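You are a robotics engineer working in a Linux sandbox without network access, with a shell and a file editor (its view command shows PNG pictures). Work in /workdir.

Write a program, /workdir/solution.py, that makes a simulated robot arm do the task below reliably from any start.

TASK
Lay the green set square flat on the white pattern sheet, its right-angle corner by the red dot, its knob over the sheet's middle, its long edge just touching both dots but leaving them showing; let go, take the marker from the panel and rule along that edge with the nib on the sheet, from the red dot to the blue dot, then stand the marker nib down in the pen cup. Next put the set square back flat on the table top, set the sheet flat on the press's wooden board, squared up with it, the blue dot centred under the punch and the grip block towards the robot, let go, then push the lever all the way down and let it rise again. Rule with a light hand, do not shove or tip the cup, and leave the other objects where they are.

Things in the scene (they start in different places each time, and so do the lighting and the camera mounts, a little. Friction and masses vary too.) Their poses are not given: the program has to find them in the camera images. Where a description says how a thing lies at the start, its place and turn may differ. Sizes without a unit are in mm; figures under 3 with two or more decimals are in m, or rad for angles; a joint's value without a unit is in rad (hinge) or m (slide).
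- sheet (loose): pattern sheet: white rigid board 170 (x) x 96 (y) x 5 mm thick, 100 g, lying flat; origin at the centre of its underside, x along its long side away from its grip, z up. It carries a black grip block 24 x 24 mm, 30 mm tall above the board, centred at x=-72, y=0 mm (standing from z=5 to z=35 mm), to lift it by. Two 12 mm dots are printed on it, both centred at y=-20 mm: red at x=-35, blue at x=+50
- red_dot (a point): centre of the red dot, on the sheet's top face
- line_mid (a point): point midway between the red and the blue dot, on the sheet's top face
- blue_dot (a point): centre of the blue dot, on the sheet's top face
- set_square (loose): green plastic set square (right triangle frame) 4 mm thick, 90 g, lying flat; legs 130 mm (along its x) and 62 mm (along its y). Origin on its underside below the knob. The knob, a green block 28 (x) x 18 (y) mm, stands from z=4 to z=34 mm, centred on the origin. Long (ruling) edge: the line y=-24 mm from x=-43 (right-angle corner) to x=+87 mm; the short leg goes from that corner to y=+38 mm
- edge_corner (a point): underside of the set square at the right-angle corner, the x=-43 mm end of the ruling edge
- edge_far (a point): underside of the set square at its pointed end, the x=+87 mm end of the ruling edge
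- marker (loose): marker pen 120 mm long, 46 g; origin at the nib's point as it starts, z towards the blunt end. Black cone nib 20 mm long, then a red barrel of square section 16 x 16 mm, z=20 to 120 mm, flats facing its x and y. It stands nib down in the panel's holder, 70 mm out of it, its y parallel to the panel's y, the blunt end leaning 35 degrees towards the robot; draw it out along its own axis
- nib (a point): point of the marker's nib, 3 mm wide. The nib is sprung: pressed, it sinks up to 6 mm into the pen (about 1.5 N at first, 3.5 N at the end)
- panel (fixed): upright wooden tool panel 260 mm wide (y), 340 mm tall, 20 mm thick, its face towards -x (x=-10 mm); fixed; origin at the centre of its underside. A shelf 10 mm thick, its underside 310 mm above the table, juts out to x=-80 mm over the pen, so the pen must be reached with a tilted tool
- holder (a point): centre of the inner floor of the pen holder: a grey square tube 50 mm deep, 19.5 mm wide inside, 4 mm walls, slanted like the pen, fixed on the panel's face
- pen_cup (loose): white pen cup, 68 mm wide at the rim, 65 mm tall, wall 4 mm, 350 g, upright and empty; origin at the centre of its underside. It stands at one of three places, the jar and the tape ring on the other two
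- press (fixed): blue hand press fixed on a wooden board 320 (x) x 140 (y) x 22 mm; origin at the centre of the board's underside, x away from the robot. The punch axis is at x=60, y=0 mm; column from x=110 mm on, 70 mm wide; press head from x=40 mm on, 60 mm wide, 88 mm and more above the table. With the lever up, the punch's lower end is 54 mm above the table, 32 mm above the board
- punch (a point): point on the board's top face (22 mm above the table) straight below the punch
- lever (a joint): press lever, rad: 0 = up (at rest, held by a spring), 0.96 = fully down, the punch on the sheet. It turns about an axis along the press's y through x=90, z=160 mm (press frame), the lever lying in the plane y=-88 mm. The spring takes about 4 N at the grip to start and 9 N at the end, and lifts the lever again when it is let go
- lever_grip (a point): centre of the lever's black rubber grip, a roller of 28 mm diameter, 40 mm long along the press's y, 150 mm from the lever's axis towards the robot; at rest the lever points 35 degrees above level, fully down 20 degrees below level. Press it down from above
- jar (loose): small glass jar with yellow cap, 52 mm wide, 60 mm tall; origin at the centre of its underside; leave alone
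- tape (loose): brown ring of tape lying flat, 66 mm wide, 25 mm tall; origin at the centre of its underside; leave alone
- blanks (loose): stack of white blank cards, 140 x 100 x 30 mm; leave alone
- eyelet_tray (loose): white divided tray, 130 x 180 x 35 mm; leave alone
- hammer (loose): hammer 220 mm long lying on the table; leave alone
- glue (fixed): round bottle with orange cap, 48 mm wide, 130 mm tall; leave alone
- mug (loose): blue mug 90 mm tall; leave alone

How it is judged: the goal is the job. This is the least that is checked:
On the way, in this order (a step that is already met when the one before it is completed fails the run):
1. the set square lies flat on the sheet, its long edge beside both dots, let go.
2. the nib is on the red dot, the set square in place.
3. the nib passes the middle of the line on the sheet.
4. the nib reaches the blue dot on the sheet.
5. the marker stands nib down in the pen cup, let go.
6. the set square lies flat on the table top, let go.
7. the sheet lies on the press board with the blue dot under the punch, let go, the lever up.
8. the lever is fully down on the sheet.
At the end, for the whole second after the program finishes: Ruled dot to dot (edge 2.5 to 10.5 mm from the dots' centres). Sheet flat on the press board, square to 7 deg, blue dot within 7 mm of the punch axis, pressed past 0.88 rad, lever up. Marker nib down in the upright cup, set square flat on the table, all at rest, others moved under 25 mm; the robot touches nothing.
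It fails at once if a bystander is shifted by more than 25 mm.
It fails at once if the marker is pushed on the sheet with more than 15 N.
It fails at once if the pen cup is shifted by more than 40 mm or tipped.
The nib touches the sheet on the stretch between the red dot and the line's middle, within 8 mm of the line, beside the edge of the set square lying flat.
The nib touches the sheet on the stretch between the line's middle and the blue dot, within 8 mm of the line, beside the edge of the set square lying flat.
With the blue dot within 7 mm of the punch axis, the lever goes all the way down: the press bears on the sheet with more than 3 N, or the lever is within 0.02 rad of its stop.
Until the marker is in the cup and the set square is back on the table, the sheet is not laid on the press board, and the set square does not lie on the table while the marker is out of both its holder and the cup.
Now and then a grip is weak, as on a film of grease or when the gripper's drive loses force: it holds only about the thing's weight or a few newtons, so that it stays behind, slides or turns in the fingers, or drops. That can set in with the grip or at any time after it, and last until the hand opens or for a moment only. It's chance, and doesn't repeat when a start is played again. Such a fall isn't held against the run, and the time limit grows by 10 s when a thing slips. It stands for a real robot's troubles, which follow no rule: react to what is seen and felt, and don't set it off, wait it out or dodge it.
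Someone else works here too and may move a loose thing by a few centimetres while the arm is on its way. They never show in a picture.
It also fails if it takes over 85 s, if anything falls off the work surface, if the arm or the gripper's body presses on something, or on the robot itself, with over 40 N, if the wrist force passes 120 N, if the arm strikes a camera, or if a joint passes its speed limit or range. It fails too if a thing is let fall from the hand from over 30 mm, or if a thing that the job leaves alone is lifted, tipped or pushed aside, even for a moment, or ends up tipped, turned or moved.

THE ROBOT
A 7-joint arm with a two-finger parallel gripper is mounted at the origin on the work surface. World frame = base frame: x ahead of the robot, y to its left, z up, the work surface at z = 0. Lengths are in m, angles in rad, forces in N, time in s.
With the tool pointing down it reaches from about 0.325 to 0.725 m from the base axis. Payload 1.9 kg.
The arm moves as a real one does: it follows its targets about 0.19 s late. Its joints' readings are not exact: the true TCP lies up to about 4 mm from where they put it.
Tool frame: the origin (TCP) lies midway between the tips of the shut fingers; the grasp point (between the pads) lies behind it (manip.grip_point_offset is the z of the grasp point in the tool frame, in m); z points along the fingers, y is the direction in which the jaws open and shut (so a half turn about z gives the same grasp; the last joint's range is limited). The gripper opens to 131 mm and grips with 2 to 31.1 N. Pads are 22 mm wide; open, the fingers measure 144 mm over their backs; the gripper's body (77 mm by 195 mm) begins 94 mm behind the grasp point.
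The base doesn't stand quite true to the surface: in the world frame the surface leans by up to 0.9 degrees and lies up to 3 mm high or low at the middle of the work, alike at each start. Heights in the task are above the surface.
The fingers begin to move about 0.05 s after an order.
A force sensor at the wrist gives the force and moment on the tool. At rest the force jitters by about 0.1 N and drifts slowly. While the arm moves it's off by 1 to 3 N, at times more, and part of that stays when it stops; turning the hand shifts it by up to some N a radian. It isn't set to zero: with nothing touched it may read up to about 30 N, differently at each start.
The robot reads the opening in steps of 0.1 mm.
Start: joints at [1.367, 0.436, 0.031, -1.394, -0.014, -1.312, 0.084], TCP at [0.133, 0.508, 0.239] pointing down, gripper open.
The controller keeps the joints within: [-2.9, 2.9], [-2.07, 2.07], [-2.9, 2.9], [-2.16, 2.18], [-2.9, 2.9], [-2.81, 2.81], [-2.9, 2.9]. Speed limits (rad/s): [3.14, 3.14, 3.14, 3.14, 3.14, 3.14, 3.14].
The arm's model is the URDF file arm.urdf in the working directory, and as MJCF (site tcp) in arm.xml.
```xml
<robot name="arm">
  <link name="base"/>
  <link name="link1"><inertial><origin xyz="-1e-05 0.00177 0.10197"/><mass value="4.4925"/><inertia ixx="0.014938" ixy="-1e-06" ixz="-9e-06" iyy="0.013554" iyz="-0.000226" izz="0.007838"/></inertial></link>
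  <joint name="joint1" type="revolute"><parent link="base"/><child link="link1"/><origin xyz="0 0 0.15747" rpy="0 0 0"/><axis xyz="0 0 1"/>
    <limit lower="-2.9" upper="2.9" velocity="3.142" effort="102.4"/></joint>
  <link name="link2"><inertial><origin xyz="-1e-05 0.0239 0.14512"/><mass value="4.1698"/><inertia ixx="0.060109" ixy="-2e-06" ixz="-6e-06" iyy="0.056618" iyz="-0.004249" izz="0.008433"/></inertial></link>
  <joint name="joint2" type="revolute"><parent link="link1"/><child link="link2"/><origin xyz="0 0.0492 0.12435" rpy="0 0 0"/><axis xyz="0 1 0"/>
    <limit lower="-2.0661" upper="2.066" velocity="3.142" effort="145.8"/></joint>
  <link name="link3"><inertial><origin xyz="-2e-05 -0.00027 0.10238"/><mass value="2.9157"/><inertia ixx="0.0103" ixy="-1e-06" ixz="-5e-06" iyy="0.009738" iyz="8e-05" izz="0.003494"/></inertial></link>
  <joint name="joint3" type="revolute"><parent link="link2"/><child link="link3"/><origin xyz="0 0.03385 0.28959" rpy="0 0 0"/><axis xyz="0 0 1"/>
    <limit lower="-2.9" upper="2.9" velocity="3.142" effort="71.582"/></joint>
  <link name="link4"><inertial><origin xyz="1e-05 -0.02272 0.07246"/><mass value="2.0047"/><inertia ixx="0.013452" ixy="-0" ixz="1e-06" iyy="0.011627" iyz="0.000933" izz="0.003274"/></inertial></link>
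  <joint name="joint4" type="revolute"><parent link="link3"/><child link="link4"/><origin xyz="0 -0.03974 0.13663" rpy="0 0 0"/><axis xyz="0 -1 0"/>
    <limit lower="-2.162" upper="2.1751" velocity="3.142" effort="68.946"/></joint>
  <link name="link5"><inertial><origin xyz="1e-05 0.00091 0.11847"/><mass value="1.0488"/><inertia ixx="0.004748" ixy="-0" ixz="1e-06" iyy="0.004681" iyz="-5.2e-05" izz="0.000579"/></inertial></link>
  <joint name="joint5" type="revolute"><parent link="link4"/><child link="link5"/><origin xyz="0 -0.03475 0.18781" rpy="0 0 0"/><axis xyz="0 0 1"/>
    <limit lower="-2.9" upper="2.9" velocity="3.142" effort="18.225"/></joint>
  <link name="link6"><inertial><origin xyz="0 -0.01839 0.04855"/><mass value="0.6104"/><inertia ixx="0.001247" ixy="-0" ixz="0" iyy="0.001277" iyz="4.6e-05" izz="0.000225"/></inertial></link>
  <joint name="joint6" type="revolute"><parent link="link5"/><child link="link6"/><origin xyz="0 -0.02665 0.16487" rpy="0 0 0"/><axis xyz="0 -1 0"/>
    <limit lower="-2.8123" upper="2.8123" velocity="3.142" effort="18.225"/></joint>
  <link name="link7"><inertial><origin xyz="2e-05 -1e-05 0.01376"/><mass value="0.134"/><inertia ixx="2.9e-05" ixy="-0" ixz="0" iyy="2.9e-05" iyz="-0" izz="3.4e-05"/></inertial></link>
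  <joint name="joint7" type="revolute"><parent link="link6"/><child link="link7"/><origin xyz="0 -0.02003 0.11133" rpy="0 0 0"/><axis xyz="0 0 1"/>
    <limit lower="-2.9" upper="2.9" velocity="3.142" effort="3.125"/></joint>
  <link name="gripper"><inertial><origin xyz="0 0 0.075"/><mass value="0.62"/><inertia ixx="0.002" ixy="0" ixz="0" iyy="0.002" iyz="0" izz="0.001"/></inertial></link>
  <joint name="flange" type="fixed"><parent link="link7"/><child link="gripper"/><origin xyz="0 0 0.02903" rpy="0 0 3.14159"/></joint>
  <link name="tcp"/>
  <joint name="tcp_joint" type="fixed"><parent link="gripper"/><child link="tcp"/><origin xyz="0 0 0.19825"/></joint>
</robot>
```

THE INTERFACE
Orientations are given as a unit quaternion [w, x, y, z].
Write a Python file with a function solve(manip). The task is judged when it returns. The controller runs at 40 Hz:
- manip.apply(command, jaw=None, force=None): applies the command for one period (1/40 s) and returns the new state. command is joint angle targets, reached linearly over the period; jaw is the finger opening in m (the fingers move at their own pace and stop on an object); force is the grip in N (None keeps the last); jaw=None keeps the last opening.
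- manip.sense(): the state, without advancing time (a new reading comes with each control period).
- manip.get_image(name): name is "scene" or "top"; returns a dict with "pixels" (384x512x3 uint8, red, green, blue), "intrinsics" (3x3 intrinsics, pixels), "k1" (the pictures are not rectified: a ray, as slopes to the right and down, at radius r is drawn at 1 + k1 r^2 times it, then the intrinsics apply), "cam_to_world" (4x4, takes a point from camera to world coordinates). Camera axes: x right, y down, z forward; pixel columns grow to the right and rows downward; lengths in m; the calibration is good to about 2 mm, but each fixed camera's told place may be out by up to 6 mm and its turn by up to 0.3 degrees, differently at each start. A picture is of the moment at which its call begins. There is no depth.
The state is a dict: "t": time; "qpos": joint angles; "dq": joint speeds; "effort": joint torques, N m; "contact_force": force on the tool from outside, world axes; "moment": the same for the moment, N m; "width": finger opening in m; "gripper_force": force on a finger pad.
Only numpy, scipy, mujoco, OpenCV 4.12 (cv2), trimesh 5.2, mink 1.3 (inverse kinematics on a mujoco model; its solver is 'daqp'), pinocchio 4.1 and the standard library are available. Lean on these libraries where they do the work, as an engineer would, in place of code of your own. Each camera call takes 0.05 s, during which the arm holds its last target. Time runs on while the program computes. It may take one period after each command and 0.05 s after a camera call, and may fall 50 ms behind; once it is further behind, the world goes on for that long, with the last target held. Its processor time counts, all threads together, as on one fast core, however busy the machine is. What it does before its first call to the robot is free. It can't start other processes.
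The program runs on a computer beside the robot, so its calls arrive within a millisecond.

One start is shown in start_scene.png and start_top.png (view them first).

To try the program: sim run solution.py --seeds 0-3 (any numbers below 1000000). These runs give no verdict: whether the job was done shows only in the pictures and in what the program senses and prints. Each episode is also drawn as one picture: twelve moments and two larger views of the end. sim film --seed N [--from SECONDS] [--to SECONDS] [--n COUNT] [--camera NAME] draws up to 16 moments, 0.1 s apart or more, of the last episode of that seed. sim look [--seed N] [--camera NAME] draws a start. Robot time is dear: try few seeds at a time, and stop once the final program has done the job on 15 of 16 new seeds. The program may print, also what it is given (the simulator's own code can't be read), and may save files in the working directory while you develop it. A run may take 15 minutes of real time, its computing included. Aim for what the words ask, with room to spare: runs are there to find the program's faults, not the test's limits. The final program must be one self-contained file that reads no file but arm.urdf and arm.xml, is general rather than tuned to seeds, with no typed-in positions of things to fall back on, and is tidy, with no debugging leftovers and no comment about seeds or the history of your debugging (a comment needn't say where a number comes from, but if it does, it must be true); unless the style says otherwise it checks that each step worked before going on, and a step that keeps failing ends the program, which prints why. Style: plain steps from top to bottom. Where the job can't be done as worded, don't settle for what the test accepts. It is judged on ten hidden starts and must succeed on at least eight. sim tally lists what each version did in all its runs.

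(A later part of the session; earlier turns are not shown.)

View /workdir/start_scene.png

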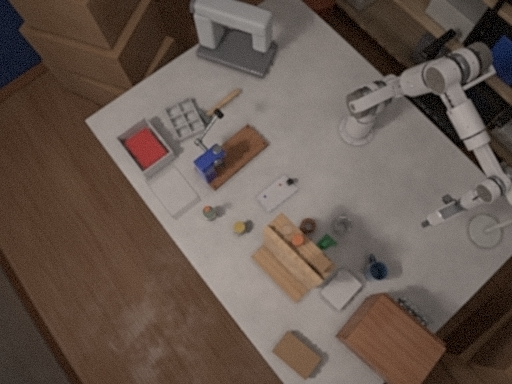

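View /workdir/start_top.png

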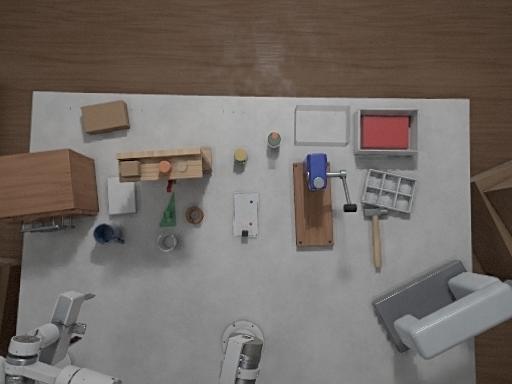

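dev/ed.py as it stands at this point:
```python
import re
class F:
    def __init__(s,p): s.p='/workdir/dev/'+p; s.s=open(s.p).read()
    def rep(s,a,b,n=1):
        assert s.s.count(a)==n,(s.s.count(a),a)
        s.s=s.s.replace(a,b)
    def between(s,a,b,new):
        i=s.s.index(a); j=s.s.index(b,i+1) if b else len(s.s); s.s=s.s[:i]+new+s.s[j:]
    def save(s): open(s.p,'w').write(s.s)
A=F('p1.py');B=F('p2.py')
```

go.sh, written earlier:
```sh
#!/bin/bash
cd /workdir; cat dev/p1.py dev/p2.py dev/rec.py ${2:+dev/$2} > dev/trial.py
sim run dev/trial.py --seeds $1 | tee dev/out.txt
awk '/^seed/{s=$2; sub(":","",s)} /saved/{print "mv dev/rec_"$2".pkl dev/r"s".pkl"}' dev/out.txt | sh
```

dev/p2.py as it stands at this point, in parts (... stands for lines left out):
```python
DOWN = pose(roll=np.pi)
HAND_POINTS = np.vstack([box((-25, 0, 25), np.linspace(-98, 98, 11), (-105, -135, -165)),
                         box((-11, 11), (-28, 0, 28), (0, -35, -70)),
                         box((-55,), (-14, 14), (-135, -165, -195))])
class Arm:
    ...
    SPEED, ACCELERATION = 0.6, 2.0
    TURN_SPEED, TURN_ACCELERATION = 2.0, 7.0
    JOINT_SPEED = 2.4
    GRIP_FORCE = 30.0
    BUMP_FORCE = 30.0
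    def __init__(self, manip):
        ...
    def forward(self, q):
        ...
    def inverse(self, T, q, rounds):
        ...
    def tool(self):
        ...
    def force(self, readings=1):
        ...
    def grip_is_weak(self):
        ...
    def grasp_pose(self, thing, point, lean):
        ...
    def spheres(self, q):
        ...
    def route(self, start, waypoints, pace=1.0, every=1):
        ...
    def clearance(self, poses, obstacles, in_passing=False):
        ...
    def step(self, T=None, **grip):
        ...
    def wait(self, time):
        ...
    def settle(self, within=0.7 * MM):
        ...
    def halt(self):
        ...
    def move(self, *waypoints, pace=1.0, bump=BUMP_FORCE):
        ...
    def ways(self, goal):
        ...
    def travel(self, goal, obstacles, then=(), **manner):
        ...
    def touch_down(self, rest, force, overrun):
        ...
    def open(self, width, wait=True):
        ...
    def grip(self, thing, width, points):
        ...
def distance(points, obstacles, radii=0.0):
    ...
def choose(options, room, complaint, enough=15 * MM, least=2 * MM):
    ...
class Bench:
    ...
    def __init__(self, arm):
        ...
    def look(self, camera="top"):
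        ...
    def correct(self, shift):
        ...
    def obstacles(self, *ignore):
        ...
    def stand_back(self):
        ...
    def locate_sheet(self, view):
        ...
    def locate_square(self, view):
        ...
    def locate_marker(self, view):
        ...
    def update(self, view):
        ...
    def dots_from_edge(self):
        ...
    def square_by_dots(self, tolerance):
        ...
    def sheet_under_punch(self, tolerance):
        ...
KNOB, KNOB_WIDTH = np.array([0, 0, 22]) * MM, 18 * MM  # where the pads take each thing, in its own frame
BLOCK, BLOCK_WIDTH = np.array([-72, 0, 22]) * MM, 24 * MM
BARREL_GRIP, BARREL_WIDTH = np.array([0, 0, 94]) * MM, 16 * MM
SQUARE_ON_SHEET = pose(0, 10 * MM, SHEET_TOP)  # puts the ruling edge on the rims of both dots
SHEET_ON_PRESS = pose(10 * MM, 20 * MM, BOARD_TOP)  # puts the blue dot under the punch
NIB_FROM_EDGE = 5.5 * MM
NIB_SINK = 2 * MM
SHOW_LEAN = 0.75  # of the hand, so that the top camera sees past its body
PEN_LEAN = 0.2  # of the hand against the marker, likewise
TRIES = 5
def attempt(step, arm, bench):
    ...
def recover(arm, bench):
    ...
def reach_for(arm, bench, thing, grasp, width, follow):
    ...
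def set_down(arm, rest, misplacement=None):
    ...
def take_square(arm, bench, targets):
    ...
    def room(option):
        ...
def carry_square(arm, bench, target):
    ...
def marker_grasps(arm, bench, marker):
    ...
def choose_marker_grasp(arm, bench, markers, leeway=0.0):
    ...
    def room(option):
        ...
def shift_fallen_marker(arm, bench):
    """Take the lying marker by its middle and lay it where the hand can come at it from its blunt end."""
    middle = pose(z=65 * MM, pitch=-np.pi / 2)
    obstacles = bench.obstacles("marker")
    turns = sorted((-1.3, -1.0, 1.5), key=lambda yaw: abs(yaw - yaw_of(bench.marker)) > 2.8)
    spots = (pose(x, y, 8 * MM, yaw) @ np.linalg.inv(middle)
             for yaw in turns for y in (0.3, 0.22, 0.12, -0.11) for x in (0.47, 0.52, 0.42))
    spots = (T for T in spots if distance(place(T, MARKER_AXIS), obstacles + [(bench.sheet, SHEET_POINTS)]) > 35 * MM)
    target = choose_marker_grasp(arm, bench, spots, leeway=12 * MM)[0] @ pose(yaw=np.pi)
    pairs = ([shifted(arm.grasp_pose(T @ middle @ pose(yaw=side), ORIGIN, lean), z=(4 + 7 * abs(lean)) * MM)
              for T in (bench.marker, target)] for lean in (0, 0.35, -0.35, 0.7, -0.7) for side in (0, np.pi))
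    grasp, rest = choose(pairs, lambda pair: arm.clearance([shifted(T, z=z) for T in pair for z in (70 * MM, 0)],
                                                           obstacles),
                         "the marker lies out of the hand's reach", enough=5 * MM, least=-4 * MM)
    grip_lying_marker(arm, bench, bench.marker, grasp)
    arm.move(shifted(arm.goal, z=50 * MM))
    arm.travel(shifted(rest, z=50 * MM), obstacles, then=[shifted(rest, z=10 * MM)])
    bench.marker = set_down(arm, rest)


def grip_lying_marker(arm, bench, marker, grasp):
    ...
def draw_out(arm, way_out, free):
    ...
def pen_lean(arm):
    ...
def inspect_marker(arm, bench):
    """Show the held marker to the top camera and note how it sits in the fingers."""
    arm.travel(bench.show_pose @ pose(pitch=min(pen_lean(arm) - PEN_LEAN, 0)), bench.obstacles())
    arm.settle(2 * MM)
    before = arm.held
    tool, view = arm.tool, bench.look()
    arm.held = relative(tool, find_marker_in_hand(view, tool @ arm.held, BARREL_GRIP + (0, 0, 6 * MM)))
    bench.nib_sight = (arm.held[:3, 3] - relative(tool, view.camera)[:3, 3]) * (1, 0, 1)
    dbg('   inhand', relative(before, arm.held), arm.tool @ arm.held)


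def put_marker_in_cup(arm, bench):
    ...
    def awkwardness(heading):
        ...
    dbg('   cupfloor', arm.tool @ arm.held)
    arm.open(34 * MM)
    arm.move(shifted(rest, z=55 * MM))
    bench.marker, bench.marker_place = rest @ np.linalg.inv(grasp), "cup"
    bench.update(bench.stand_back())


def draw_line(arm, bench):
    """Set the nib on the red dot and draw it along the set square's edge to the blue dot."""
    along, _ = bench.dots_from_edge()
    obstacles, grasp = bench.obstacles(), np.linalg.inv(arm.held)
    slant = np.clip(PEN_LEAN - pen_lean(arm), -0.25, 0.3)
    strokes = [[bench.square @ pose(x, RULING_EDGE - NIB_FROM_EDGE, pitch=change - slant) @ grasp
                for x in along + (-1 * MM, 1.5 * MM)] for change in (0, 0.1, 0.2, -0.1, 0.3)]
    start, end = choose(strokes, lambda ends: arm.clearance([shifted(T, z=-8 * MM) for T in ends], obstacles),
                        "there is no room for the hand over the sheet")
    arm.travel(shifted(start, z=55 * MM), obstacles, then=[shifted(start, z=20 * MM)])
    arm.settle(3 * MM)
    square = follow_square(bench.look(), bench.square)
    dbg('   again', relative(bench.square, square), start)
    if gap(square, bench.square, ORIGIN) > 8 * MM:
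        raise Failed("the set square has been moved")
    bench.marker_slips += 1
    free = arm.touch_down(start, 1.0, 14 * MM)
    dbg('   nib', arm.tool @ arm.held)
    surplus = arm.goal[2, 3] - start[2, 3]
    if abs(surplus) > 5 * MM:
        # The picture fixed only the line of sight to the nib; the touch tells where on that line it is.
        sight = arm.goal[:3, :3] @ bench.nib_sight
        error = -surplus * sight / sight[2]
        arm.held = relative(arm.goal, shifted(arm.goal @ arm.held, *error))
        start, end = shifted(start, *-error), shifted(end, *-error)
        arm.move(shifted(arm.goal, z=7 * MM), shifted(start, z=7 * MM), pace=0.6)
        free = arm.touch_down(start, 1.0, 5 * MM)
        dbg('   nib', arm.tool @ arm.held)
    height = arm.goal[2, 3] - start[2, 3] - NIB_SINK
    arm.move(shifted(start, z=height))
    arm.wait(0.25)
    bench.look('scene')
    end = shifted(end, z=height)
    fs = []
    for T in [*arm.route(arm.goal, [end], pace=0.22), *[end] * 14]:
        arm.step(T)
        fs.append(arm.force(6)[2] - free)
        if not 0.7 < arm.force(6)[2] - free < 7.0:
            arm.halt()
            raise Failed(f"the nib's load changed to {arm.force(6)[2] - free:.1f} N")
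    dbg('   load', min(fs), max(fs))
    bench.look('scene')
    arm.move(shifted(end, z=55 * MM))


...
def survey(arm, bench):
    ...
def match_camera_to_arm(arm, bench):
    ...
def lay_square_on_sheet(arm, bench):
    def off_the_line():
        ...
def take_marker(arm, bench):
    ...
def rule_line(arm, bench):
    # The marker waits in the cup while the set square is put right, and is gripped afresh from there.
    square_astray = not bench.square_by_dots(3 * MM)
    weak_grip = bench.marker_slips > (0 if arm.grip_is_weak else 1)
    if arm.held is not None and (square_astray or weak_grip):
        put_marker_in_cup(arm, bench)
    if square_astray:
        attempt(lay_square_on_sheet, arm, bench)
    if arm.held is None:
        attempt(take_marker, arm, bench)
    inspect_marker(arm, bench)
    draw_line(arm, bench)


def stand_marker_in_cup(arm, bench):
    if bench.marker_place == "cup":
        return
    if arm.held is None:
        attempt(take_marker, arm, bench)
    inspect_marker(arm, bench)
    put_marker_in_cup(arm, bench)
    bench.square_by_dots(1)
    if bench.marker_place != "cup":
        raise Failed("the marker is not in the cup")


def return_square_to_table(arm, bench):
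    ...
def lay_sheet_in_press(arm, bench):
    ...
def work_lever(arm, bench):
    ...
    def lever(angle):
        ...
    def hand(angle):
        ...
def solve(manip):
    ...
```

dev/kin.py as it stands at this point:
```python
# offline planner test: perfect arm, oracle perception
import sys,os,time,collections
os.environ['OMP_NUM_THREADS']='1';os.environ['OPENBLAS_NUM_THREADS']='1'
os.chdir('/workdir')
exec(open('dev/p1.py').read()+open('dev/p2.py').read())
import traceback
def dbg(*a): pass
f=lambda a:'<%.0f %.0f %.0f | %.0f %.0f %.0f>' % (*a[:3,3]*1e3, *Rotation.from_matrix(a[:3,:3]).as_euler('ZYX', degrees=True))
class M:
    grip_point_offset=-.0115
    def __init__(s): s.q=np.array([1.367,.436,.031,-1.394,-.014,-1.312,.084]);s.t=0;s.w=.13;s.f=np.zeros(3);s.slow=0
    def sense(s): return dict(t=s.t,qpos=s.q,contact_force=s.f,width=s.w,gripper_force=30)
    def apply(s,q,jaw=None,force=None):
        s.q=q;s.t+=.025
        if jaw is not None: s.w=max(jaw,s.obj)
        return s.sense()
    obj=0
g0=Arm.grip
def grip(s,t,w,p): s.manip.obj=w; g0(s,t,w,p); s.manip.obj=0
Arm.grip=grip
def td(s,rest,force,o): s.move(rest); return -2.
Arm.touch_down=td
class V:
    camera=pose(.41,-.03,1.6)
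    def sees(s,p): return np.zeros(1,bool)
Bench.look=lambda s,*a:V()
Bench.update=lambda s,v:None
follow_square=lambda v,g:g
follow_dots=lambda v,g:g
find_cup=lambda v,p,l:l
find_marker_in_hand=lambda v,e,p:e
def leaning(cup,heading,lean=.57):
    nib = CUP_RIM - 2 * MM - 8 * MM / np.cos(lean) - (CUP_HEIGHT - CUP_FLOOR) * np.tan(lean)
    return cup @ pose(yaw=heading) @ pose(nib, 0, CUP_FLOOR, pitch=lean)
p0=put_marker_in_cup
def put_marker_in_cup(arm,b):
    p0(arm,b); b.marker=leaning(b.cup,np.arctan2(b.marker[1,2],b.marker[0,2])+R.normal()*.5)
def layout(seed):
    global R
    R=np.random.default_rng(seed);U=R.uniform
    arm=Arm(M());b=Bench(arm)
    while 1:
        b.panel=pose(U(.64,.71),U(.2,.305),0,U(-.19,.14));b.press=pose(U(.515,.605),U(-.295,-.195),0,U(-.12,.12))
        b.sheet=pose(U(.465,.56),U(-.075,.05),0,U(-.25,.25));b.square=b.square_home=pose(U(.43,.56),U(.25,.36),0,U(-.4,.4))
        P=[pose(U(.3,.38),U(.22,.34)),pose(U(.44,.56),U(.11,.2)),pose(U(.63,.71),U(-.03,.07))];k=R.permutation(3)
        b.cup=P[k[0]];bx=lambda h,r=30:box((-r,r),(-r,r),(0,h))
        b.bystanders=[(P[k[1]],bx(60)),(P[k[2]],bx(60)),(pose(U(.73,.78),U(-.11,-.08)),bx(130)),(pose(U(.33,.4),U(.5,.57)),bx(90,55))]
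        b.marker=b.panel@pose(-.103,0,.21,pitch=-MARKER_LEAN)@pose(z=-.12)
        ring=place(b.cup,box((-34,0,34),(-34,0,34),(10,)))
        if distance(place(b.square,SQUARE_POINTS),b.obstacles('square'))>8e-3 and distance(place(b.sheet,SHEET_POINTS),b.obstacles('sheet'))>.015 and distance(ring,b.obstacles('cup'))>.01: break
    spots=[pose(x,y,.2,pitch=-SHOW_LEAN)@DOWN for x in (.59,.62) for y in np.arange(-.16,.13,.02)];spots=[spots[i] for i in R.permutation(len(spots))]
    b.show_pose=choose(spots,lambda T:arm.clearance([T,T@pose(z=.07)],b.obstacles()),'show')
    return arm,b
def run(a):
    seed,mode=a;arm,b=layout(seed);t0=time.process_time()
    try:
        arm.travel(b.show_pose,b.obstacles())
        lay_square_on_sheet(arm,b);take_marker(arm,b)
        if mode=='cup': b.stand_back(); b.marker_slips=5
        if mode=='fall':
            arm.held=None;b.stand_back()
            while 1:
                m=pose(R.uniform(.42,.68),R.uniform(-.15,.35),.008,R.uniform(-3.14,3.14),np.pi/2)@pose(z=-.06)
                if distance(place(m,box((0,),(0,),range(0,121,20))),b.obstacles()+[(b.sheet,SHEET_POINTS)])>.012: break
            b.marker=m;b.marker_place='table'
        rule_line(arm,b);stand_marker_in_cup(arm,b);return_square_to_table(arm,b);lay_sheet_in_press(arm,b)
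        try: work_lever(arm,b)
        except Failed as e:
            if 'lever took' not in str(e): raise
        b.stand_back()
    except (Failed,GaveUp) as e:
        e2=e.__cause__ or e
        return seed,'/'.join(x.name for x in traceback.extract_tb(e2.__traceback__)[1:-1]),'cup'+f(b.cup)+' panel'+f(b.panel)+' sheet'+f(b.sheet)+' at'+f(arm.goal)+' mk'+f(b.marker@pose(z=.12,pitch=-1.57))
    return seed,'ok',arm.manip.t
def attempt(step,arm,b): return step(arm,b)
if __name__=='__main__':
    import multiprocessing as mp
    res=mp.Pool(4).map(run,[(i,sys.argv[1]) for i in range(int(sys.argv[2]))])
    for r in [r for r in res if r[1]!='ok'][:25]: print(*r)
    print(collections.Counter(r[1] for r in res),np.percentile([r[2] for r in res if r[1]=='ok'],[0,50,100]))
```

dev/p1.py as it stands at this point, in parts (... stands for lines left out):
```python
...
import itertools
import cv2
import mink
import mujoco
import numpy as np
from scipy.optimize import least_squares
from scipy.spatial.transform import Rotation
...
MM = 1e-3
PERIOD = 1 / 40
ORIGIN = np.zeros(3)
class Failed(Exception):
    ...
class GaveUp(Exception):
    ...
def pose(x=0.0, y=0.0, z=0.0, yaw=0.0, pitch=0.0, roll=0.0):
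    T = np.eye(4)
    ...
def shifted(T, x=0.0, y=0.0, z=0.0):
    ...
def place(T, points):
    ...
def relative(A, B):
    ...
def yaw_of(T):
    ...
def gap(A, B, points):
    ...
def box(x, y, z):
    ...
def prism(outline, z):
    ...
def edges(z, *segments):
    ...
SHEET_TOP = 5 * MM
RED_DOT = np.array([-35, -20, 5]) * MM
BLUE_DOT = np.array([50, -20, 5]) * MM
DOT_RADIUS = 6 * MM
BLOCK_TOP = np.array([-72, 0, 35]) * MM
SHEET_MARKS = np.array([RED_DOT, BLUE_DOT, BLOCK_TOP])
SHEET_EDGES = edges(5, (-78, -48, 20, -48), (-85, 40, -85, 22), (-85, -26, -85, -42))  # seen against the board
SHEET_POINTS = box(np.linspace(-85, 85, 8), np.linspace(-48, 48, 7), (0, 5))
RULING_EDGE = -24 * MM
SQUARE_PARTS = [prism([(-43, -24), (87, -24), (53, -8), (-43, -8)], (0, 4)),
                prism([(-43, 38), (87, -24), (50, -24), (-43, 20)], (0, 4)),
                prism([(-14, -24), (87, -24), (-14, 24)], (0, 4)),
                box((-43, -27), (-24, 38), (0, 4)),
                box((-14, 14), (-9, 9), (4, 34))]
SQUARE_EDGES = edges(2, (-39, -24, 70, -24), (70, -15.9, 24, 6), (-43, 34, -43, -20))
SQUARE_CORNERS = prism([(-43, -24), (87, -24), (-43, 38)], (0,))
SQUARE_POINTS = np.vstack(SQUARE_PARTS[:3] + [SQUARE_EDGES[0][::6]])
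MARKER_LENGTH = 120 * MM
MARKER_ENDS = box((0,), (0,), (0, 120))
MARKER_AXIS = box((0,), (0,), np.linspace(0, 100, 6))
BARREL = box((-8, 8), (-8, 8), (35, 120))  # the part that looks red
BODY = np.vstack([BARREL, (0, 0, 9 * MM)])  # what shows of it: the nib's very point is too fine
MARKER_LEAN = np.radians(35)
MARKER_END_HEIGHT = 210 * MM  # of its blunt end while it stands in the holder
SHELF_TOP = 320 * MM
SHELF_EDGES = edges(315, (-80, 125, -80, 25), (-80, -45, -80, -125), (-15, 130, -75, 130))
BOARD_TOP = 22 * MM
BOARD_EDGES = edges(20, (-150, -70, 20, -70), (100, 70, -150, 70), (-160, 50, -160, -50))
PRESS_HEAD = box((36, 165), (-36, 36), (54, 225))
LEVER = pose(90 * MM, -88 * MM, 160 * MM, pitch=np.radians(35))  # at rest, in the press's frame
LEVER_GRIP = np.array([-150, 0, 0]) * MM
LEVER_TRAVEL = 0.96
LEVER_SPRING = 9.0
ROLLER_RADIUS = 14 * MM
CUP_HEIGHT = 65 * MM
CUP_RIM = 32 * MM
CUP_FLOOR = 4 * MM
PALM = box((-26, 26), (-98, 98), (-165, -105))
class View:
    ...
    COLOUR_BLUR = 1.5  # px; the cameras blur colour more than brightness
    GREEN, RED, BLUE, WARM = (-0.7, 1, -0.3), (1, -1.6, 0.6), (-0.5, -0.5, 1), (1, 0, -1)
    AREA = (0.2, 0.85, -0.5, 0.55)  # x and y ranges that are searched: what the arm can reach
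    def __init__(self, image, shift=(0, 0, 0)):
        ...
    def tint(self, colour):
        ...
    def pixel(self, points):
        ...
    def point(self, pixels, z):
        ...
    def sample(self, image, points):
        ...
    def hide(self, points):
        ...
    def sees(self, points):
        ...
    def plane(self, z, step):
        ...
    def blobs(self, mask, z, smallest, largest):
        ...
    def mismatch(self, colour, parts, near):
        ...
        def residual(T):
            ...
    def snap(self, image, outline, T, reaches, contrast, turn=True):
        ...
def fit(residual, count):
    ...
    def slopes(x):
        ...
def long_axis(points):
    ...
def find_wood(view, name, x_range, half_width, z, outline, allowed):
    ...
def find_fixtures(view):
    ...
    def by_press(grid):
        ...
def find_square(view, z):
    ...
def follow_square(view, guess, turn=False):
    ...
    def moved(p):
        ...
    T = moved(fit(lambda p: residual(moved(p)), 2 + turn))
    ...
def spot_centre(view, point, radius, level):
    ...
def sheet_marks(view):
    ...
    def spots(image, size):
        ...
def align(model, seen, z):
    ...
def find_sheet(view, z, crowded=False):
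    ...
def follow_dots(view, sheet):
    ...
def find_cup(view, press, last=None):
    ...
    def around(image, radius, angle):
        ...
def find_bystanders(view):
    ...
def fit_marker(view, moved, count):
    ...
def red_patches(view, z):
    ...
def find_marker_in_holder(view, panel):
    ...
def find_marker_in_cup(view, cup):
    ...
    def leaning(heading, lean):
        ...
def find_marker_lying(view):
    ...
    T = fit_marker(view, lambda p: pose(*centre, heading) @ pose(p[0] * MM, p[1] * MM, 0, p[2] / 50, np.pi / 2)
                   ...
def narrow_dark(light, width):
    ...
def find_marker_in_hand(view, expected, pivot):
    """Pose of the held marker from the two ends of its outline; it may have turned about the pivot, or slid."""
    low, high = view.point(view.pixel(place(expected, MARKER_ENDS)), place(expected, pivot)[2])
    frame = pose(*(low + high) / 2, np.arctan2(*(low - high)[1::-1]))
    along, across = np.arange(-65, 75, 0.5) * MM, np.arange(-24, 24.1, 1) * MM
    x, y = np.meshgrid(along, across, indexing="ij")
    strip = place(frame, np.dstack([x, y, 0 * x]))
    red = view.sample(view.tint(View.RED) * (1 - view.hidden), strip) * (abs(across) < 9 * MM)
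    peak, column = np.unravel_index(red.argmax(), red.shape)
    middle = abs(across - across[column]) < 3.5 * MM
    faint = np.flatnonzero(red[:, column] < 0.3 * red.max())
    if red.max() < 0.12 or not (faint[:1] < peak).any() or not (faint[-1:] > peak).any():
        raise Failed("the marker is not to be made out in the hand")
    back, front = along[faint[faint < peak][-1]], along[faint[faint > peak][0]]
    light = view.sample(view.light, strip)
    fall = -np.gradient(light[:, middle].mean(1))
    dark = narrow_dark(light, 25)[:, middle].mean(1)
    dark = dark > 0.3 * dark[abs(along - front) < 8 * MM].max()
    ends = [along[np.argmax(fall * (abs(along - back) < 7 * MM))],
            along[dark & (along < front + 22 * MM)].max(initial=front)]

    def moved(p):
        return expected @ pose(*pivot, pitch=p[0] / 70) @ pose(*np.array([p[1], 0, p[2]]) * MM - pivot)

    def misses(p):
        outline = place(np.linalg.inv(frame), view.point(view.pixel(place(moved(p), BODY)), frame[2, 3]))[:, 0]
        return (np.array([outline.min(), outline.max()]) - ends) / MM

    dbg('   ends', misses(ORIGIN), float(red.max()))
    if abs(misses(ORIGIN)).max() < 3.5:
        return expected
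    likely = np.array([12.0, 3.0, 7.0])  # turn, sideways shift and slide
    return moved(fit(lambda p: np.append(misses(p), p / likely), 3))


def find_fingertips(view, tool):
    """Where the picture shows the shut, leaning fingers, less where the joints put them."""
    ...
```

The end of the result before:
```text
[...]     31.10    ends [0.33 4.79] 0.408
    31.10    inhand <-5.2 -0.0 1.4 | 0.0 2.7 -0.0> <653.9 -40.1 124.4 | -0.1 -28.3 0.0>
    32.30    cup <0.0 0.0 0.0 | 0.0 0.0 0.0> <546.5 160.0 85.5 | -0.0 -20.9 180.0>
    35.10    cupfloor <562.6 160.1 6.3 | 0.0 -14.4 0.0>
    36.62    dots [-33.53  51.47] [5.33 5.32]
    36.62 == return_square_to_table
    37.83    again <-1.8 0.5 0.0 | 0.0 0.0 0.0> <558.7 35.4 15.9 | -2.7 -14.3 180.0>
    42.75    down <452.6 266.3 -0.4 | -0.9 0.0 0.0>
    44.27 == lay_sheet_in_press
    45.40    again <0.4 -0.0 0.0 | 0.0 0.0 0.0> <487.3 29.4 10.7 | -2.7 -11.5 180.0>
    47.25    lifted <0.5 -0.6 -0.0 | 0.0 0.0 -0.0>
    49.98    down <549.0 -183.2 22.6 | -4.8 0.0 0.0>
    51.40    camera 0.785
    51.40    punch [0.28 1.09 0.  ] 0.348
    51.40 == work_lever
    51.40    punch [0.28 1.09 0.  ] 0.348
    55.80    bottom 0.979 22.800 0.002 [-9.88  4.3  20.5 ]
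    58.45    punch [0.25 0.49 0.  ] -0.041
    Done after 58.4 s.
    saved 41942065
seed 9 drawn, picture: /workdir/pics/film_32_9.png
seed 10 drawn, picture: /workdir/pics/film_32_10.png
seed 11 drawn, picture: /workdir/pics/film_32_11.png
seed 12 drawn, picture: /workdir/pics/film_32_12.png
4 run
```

```bash
cd /workdir/dev; python3 - <<'E'
from ed import *
B.rep("    bench.marker = set_down(arm, rest)\n","    bench.marker = set_down(arm, rest)\n    bench.update(bench.stand_back())\n")
B.between('    """Show the held marker to the top',"def put_marker_in_cup",'''    """Show the held marker to the top camera and note how it sits; returns how far its nib has swung back."""
    show = bench.show_pose @ pose(pitch=min(pen_lean(arm) - PEN_LEAN, 0))
    arm.travel(shifted(show, 5 * MM), bench.obstacles())
    arm.settle(3 * MM)
    before, readings = arm.held, []
    for _ in range(5):
        arm.step(show)
        tool, view = arm.tool, bench.look()
        readings.append(relative(tool, find_marker_in_hand(view, tool @ before, BARREL_GRIP + (0, 0, 6 * MM))))
    arm.held = sorted(readings, key=lambda T: T[0, 3])[2]
    bench.nib_sight = (arm.held[:3, 3] - relative(tool, view.camera)[:3, 3]) * (1, 0, 1)
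    dbg('   inhand', relative(before, arm.held), np.array([relative(before, T)[0, 3] for T in readings]) * 1e3)
    return -relative(before, arm.held)[0, 3]


''')
A.rep("""    dbg('   ends', misses(ORIGIN), float(red.max()))
    if abs(misses(ORIGIN)).max() < 3.5:
        return expected
""","")
A.rep("np.array([12.0, 3.0, 7.0])  # turn, sideways shift and slide","np.array([6.0, 2.5, 4.0])  # turn, shift across and slide, against a miss of 1 mm")
B.rep("    draw_line(arm, bench)\n\n","""    draw_line(arm, bench)
    if inspect_marker(arm, bench) > 6 * MM:
        raise Failed("the marker turned in the fingers, so the line may fall short")

""")
B.rep("        attempt(take_marker, arm, bench)\n    inspect_marker(arm, bench)\n    put_marker","        attempt(take_marker, arm, bench)\n    if gap(arm.goal, bench.show_pose, ORIGIN) > 1 * MM:  # unless it has just been inspected\n        inspect_marker(arm, bench)\n    put_marker")
A.save();B.save()
E
python3 kin.py fall 80 | tail -1
cat > x2.py <<'E'
_once=set()
def _fault(k):
    n=int(abs(_R.ims[0][2]['cam_to_world'][0,3])*1e8)
    if k in FAULTS.get(n,()) and k not in _once: _once.add(k); dbg('FAULT',k); return True
_step=Arm.step
def _s(self,T=None,**g):
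    if self.held is not None and not g:
        y=self.tool[1,3]; w=round(self.held_width*1e3)
        if (w==16 and y<.08 and _fault('marker')) or (w==18 and y<.2 and _fault('square')) or (w==24 and y<-.16 and _fault('sheet')): g=dict(jaw=.034)
        elif self.state['width']>self.held_width+.008: g=dict(jaw=0.)
    _step(self,T,**g)
Arm.step=_s
_draw=draw_line
def draw_line(arm,bench):
    if _fault('regrip'): bench.marker_slips=3; raise Failed('injected')
    _draw(arm,bench)
FAULTS={43672514:('marker',),40688174:('regrip','sheet'),40977545:('square','regrip')}
E
./go.sh 5,10,11 x2.py | grep -vE "give|tips"
```

```text
Counter({'ok': 61, 'rule_line/attempt/take_marker/shift_fallen_marker': 9, 'rule_line/attempt/take_marker/choose_marker_grasp': 6, 'rule_line/attempt/take_marker/shift_fallen_marker/choose_marker_grasp': 2, 'rule_line/draw_line': 2}) [46.2  55.25 60.8 ]
seed 5: ran (24.0 s, 0.05 s of it while the program computed)
  peaks (forces smoothed over 0.04 s; joint_speed as a share of its limit): {'wrist_N': 31.31, 'joint_speed': 0.63}
  printed:
    0.00 == survey
    0.15    seen <507.8 -55.5 0.0 | 11.2 0.0 0.0> <435.1 351.2 0.0 | 3.3 0.0 0.0> <372.0 270.0 0.0 | 0.0 0.0 0.0> holder <613.5 300.8 111.7 | -2.3 -35.0 0.0> 5
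    0.15 == match_camera_to_arm
    3.23 == lay_square_on_sheet
    5.33    again <1.1 -0.3 0.0 | 0.0 0.0 0.0> <443.6 350.7 10.9 | 3.2 -14.3 180.0>
    7.92 FAULT square
    8.2 s, lay_square_on_sheet: it slipped out of the fingers
    9.62    seen <514.1 -65.5 0.0 | 14.2 0.0 0.0> <489.9 5.9 0.0 | 54.9 0.0 0.0> <376.0 268.0 0.0 | 0.0 0.0 0.0> holder <619.7 300.0 111.7 | -2.3 -35.0 0.0> 4
    9.62 == lay_square_on_sheet
    10.90    again <-1.4 0.9 0.0 | -0.0 0.0 0.0> <491.5 8.2 10.9 | 54.9 -14.3 180.0>
    11.5 s, lay_square_on_sheet: the hand met something on its way
    13.07    seen <514.1 -65.4 0.0 | 14.1 0.0 0.0> <485.7 6.8 0.0 | 56.8 0.0 0.0> <376.0 268.0 0.0 | 0.0 0.0 0.0> holder <619.6 300.1 111.7 | -2.3 -35.0 0.0> 4
    13.07 == lay_square_on_sheet
    14.50    again <0.5 -0.2 0.0 | -0.0 0.0 0.0> <487.2 9.1 10.9 | 56.8 -14.3 180.0>
    15.1 s, lay_square_on_sheet: the hand met something on its way
    16.73    seen <514.1 -65.4 0.0 | 14.2 0.0 0.0> <482.1 7.6 0.0 | 60.0 0.0 0.0> <376.0 268.0 0.0 | 0.0 0.0 0.0> holder <619.6 300.1 111.7 | -2.3 -35.0 0.0> 4
    16.73 == lay_square_on_sheet
    18.23    again <-0.3 -0.6 0.0 | 0.0 0.0 0.0> <483.6 10.0 10.9 | 60.0 -14.3 180.0>
    18.9 s, lay_square_on_sheet: the hand met something on its way
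    20.50    seen <514.2 -65.4 0.0 | 14.2 0.0 0.0> <479.7 7.8 0.0 | 65.3 0.0 0.0> <376.0 268.0 0.0 | 0.0 0.0 0.0> holder <619.8 300.0 111.7 | -2.3 -35.0 0.0> 4
    20.50 == lay_square_on_sheet
    22.07    again <-2.4 -0.0 0.0 | -0.0 0.0 0.0> <480.9 10.4 10.9 | 65.3 -14.3 180.0>
    22.7 s, lay_square_on_sheet: the hand met something on its way
    Stopped: lay_square_on_sheet failed 5 times, last because the hand met something on its way.
    saved 40977545
seed 10: stopped at 29.98 s: the arm or the gripper's body pressed on something with over 40 N (arm wrist1 on drawers_c1) (29.98 s, 0.06 s of it while the program computed)
  peaks (forces smoothed over 0.04 s; joint_speed as a share of its limit): {'wrist_N': 8.19, 'joint_speed': 0.67}
  printed:
    0.00 == survey
    0.16    seen <540.6 -51.0 0.0 | 9.3 0.0 0.0> <452.1 256.9 0.0 | -6.6 0.0 0.0> <350.0 286.0 0.0 | 0.0 0.0 0.0> holder <640.5 256.0 111.7 | 7.0 -35.0 0.0> 3
    0.16 == match_camera_to_arm
    2.78 == lay_square_on_sheet
    3.98    again <1.1 -0.2 0.0 | -0.0 0.0 0.0> <460.6 256.4 10.9 | -7.2 -14.3 180.0>
    8.91    misplaced [-0.04  0.27  0.  ]
    8.91    down <542.4 -40.6 5.4 | 9.2 0.0 0.0>
    10.43    seen <544.0 -50.5 0.0 | 9.2 0.0 0.0> <538.8 -40.5 5.0 | 9.6 0.0 0.0> <352.0 286.0 0.0 | 0.0 0.0 0.0> holder <643.9 256.4 111.7 | 7.0 -35.0 0.0> 2
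    10.43    camera 0.632
    10.43    dots [-31.63  53.37] [6.43 6.97]
    10.43 == take_marker
    10.43    grasp <598.8 250.2 180.8 | 7.0 -46.5 180.0> <-105.4 0.8 210.0 | 0.0 -35.0 -0.0>
    14.63 == rule_line
    14.63    dots [-31.63  53.37] [6.43 6.97]
    15.38 FAULT marker
    15.7 s, rule_line: it slipped out of the fingers
    17.23    seen <544.1 -51.1 0.0 | 9.2 0.0 0.0> <538.6 -41.3 5.0 | 9.8 0.0 0.0> <352.0 286.0 0.0 | 0.0 0.0 0.0> table <648.1 59.3 8.0 | 177.6 90.0 0.0> 2
    17.23 == rule_line
    17.23    dots [-31.42  53.58] [6.18 7.05]
    17.23 == take_marker
    25.21    down <465.4 235.2 7.8 | 85.9 90.0 0.0>
    27.66    seen <544.1 -51.1 0.0 | 9.2 0.0 0.0> <538.5 -41.4 5.0 | 10.0 0.0 0.0> <352.0 286.0 0.0 | 0.0 0.0 0.0> table <470.1 233.7 8.0 | 86.2 90.0 0.0> 3
    27.66    grasp <475.8 319.1 9.2 | -93.8 -47.0 -180.0> <-189.3 118.1 8.0 | -100.9 -90.0 0.0>
    saved 43672514
seed 11: ran (70.89 s, 0.17 s of it while the program computed)
  peaks (forces smoothed over 0.04 s; joint_speed as a share of its limit): {'wrist_N': 9.79, 'joint_speed': 0.71}
  printed:
    0.00 == survey
    0.15    seen <551.2 35.2 0.0 | -11.7 0.0 0.0> <462.4 283.7 0.0 | 8.0 0.0 0.0> <694.0 -22.0 0.0 | 0.0 0.0 0.0> holder <604.6 274.0 111.7 | 3.6 -35.0 0.0> 4
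    0.15 == match_camera_to_arm
    3.38 == lay_square_on_sheet
    5.20    again <4.7 -1.4 0.0 | -0.0 0.0 0.0> <475.0 283.4 10.9 | 9.2 -14.3 180.0>
    10.20    misplaced [-0.32 -1.56 -0.  ]
    11.65    down <563.6 46.2 5.3 | -11.6 0.0 0.0>
    13.20    seen <561.2 34.8 0.0 | -11.6 0.0 0.0> <565.6 44.3 5.0 | -10.6 0.0 0.0> <704.0 -22.0 0.0 | 0.0 0.0 0.0> holder <614.5 274.2 111.7 | 3.6 -35.0 0.0> 4
    13.20    camera -1.413
    13.20    dots [-37.91  47.08] [5.5  7.04]
    13.20 == take_marker
    13.20    grasp <569.3 272.8 180.8 | 3.6 -46.5 180.0> <-105.7 0.0 210.0 | -0.0 -35.0 -0.0>
    17.27 == rule_line
    17.27    dots [-37.91  47.08] [5.5  7.04]
    19.55    inhand <5.3 0.0 -1.5 | -0.0 -2.3 -0.0> [5.6  5.57 3.85 5.31 5.46]
    19.55 FAULT regrip
    19.5 s, rule_line: injected
    20.82    seen <561.5 36.2 0.0 | -11.6 0.0 0.0> <565.4 45.2 5.0 | -10.1 0.0 0.0> <704.0 -20.0 0.0 | 0.0 0.0 0.0> hand <614.8 275.6 111.7 | 3.6 -35.0 0.0> 4
    20.82 == rule_line
    20.82    dots [-37.74  47.23] [4.6  6.88]
    22.07    cupscore 0.428
    22.07    cup <0.0 -4.0 0.0 | 0.0 0.0 0.0> <689.5 -20.0 85.8 | -0.0 -23.5 180.0>
    25.07    cupfloor <710.9 -20.0 6.9 | 0.0 -14.4 -0.0>
    26.90    seen <561.5 36.2 0.0 | -11.6 0.0 0.0> <565.6 45.6 5.0 | -10.1 0.0 0.0> <704.0 -20.0 0.0 | 0.0 0.0 0.0> cup <731.2 -16.4 4.0 | -172.5 37.8 0.0> 4
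    26.90 == take_marker
    26.90    grasp <676.4 -26.0 75.7 | -89.6 -9.0 -141.6> <-12.3 -303.8 98.8 | -86.1 0.0 37.8>
    33.15    inhand <3.6 -0.0 -1.5 | 0.0 -1.3 0.0> [3.61 0.91 3.8  0.47 3.77]
    34.42    again <0.3 -0.1 0.0 | 0.0 0.0 0.0> <520.8 23.6 97.3 | -10.1 -11.5 180.0>
    36.58    nib <522.5 23.3 -0.5 | -10.1 -1.4 0.0>
    37.98    nib <522.5 23.5 5.1 | -10.1 -1.4 0.0>
    41.02    load 2.120 3.266
    42.80    inhand <-0.5 0.0 -1.5 | -0.0 1.0 0.0> [-0.35 -0.6  -0.52 -1.31 -1.92]
    42.80 == stand_marker_in_cup
    43.58    cup <-10.0 -2.0 0.0 | 0.0 0.0 0.0> <685.6 -20.0 89.0 | -0.0 -25.4 180.0>
    43.5 s, stand_marker_in_cup: the cup has been moved
    44.90    seen <561.5 36.2 0.0 | -11.6 0.0 0.0> <565.5 45.6 5.0 | -10.3 0.0 0.0> <694.0 -22.0 0.0 | 0.0 0.0 0.0> hand <731.2 -16.4 4.0 | -172.5 37.8 0.0> 4
    44.90 == stand_marker_in_cup
    46.55    inhand <-0.8 0.0 1.0 | -0.0 -0.0 0.0> [-0.11 -0.83 -1.61 -1.43 -0.52]
    47.33    cup <0.0 0.0 0.0 | 0.0 0.0 0.0> <676.7 -22.0 88.2 | -0.0 -25.4 180.0>
    50.42    cupfloor <700.9 -22.1 6.1 | 0.0 -14.4 -0.0>
    52.20    seen <561.5 36.2 0.0 | -11.6 0.0 0.0> <565.6 45.7 5.0 | -10.5 0.0 0.0> <694.0 -22.0 0.0 | 0.0 0.0 0.0> cup <711.4 -22.6 4.0 | 178.1 31.9 0.0> 4
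    52.20    dots [-37.69  47.29] [5.36 7.12]
    52.20 == return_square_to_table
    53.40    again <1.6 -0.6 0.0 | -0.0 0.0 0.0> <568.4 45.2 15.9 | -10.5 -14.3 180.0>
    58.38    down <473.2 285.1 -0.3 | 8.0 0.0 0.0>
    59.95    seen <561.8 36.0 0.0 | -11.6 0.0 0.0> <475.9 283.3 0.0 | 9.3 0.0 0.0> <694.0 -24.0 0.0 | 0.0 0.0 0.0> cup <715.0 -26.0 4.0 | 174.7 34.2 0.0> 4
    59.95 == lay_sheet_in_press
    61.05    again <-0.0 0.3 0.0 | -0.0 0.0 0.0> <493.5 50.1 10.7 | -11.6 -11.5 180.0>
    62.90    lifted <0.6 -0.0 -0.0 | -0.0 0.0 0.0>
    64.45 FAULT sheet
    65.92    down <608.3 -244.8 34.4 | -6.7 0.0 0.0>
    67.4 s, lay_sheet_in_press: the sheet is not where it should be
    67.9 s, lay_sheet_in_press: the sheet is not where it should be
    68.4 s, lay_sheet_in_press: the sheet is not where it should be
    69.0 s, lay_sheet_in_press: the sheet is not where it should be
    69.5 s, lay_sheet_in_press: the sheet is not where it should be
    Stopped: lay_sheet_in_press failed 5 times, last because the sheet is not where it should be.
    saved 40688174
seed 5 drawn, picture: /workdir/pics/film_35_5.png
seed 10 drawn, picture: /workdir/pics/film_35_10.png
seed 11 drawn, picture: /workdir/pics/film_35_11.png
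3 run
```

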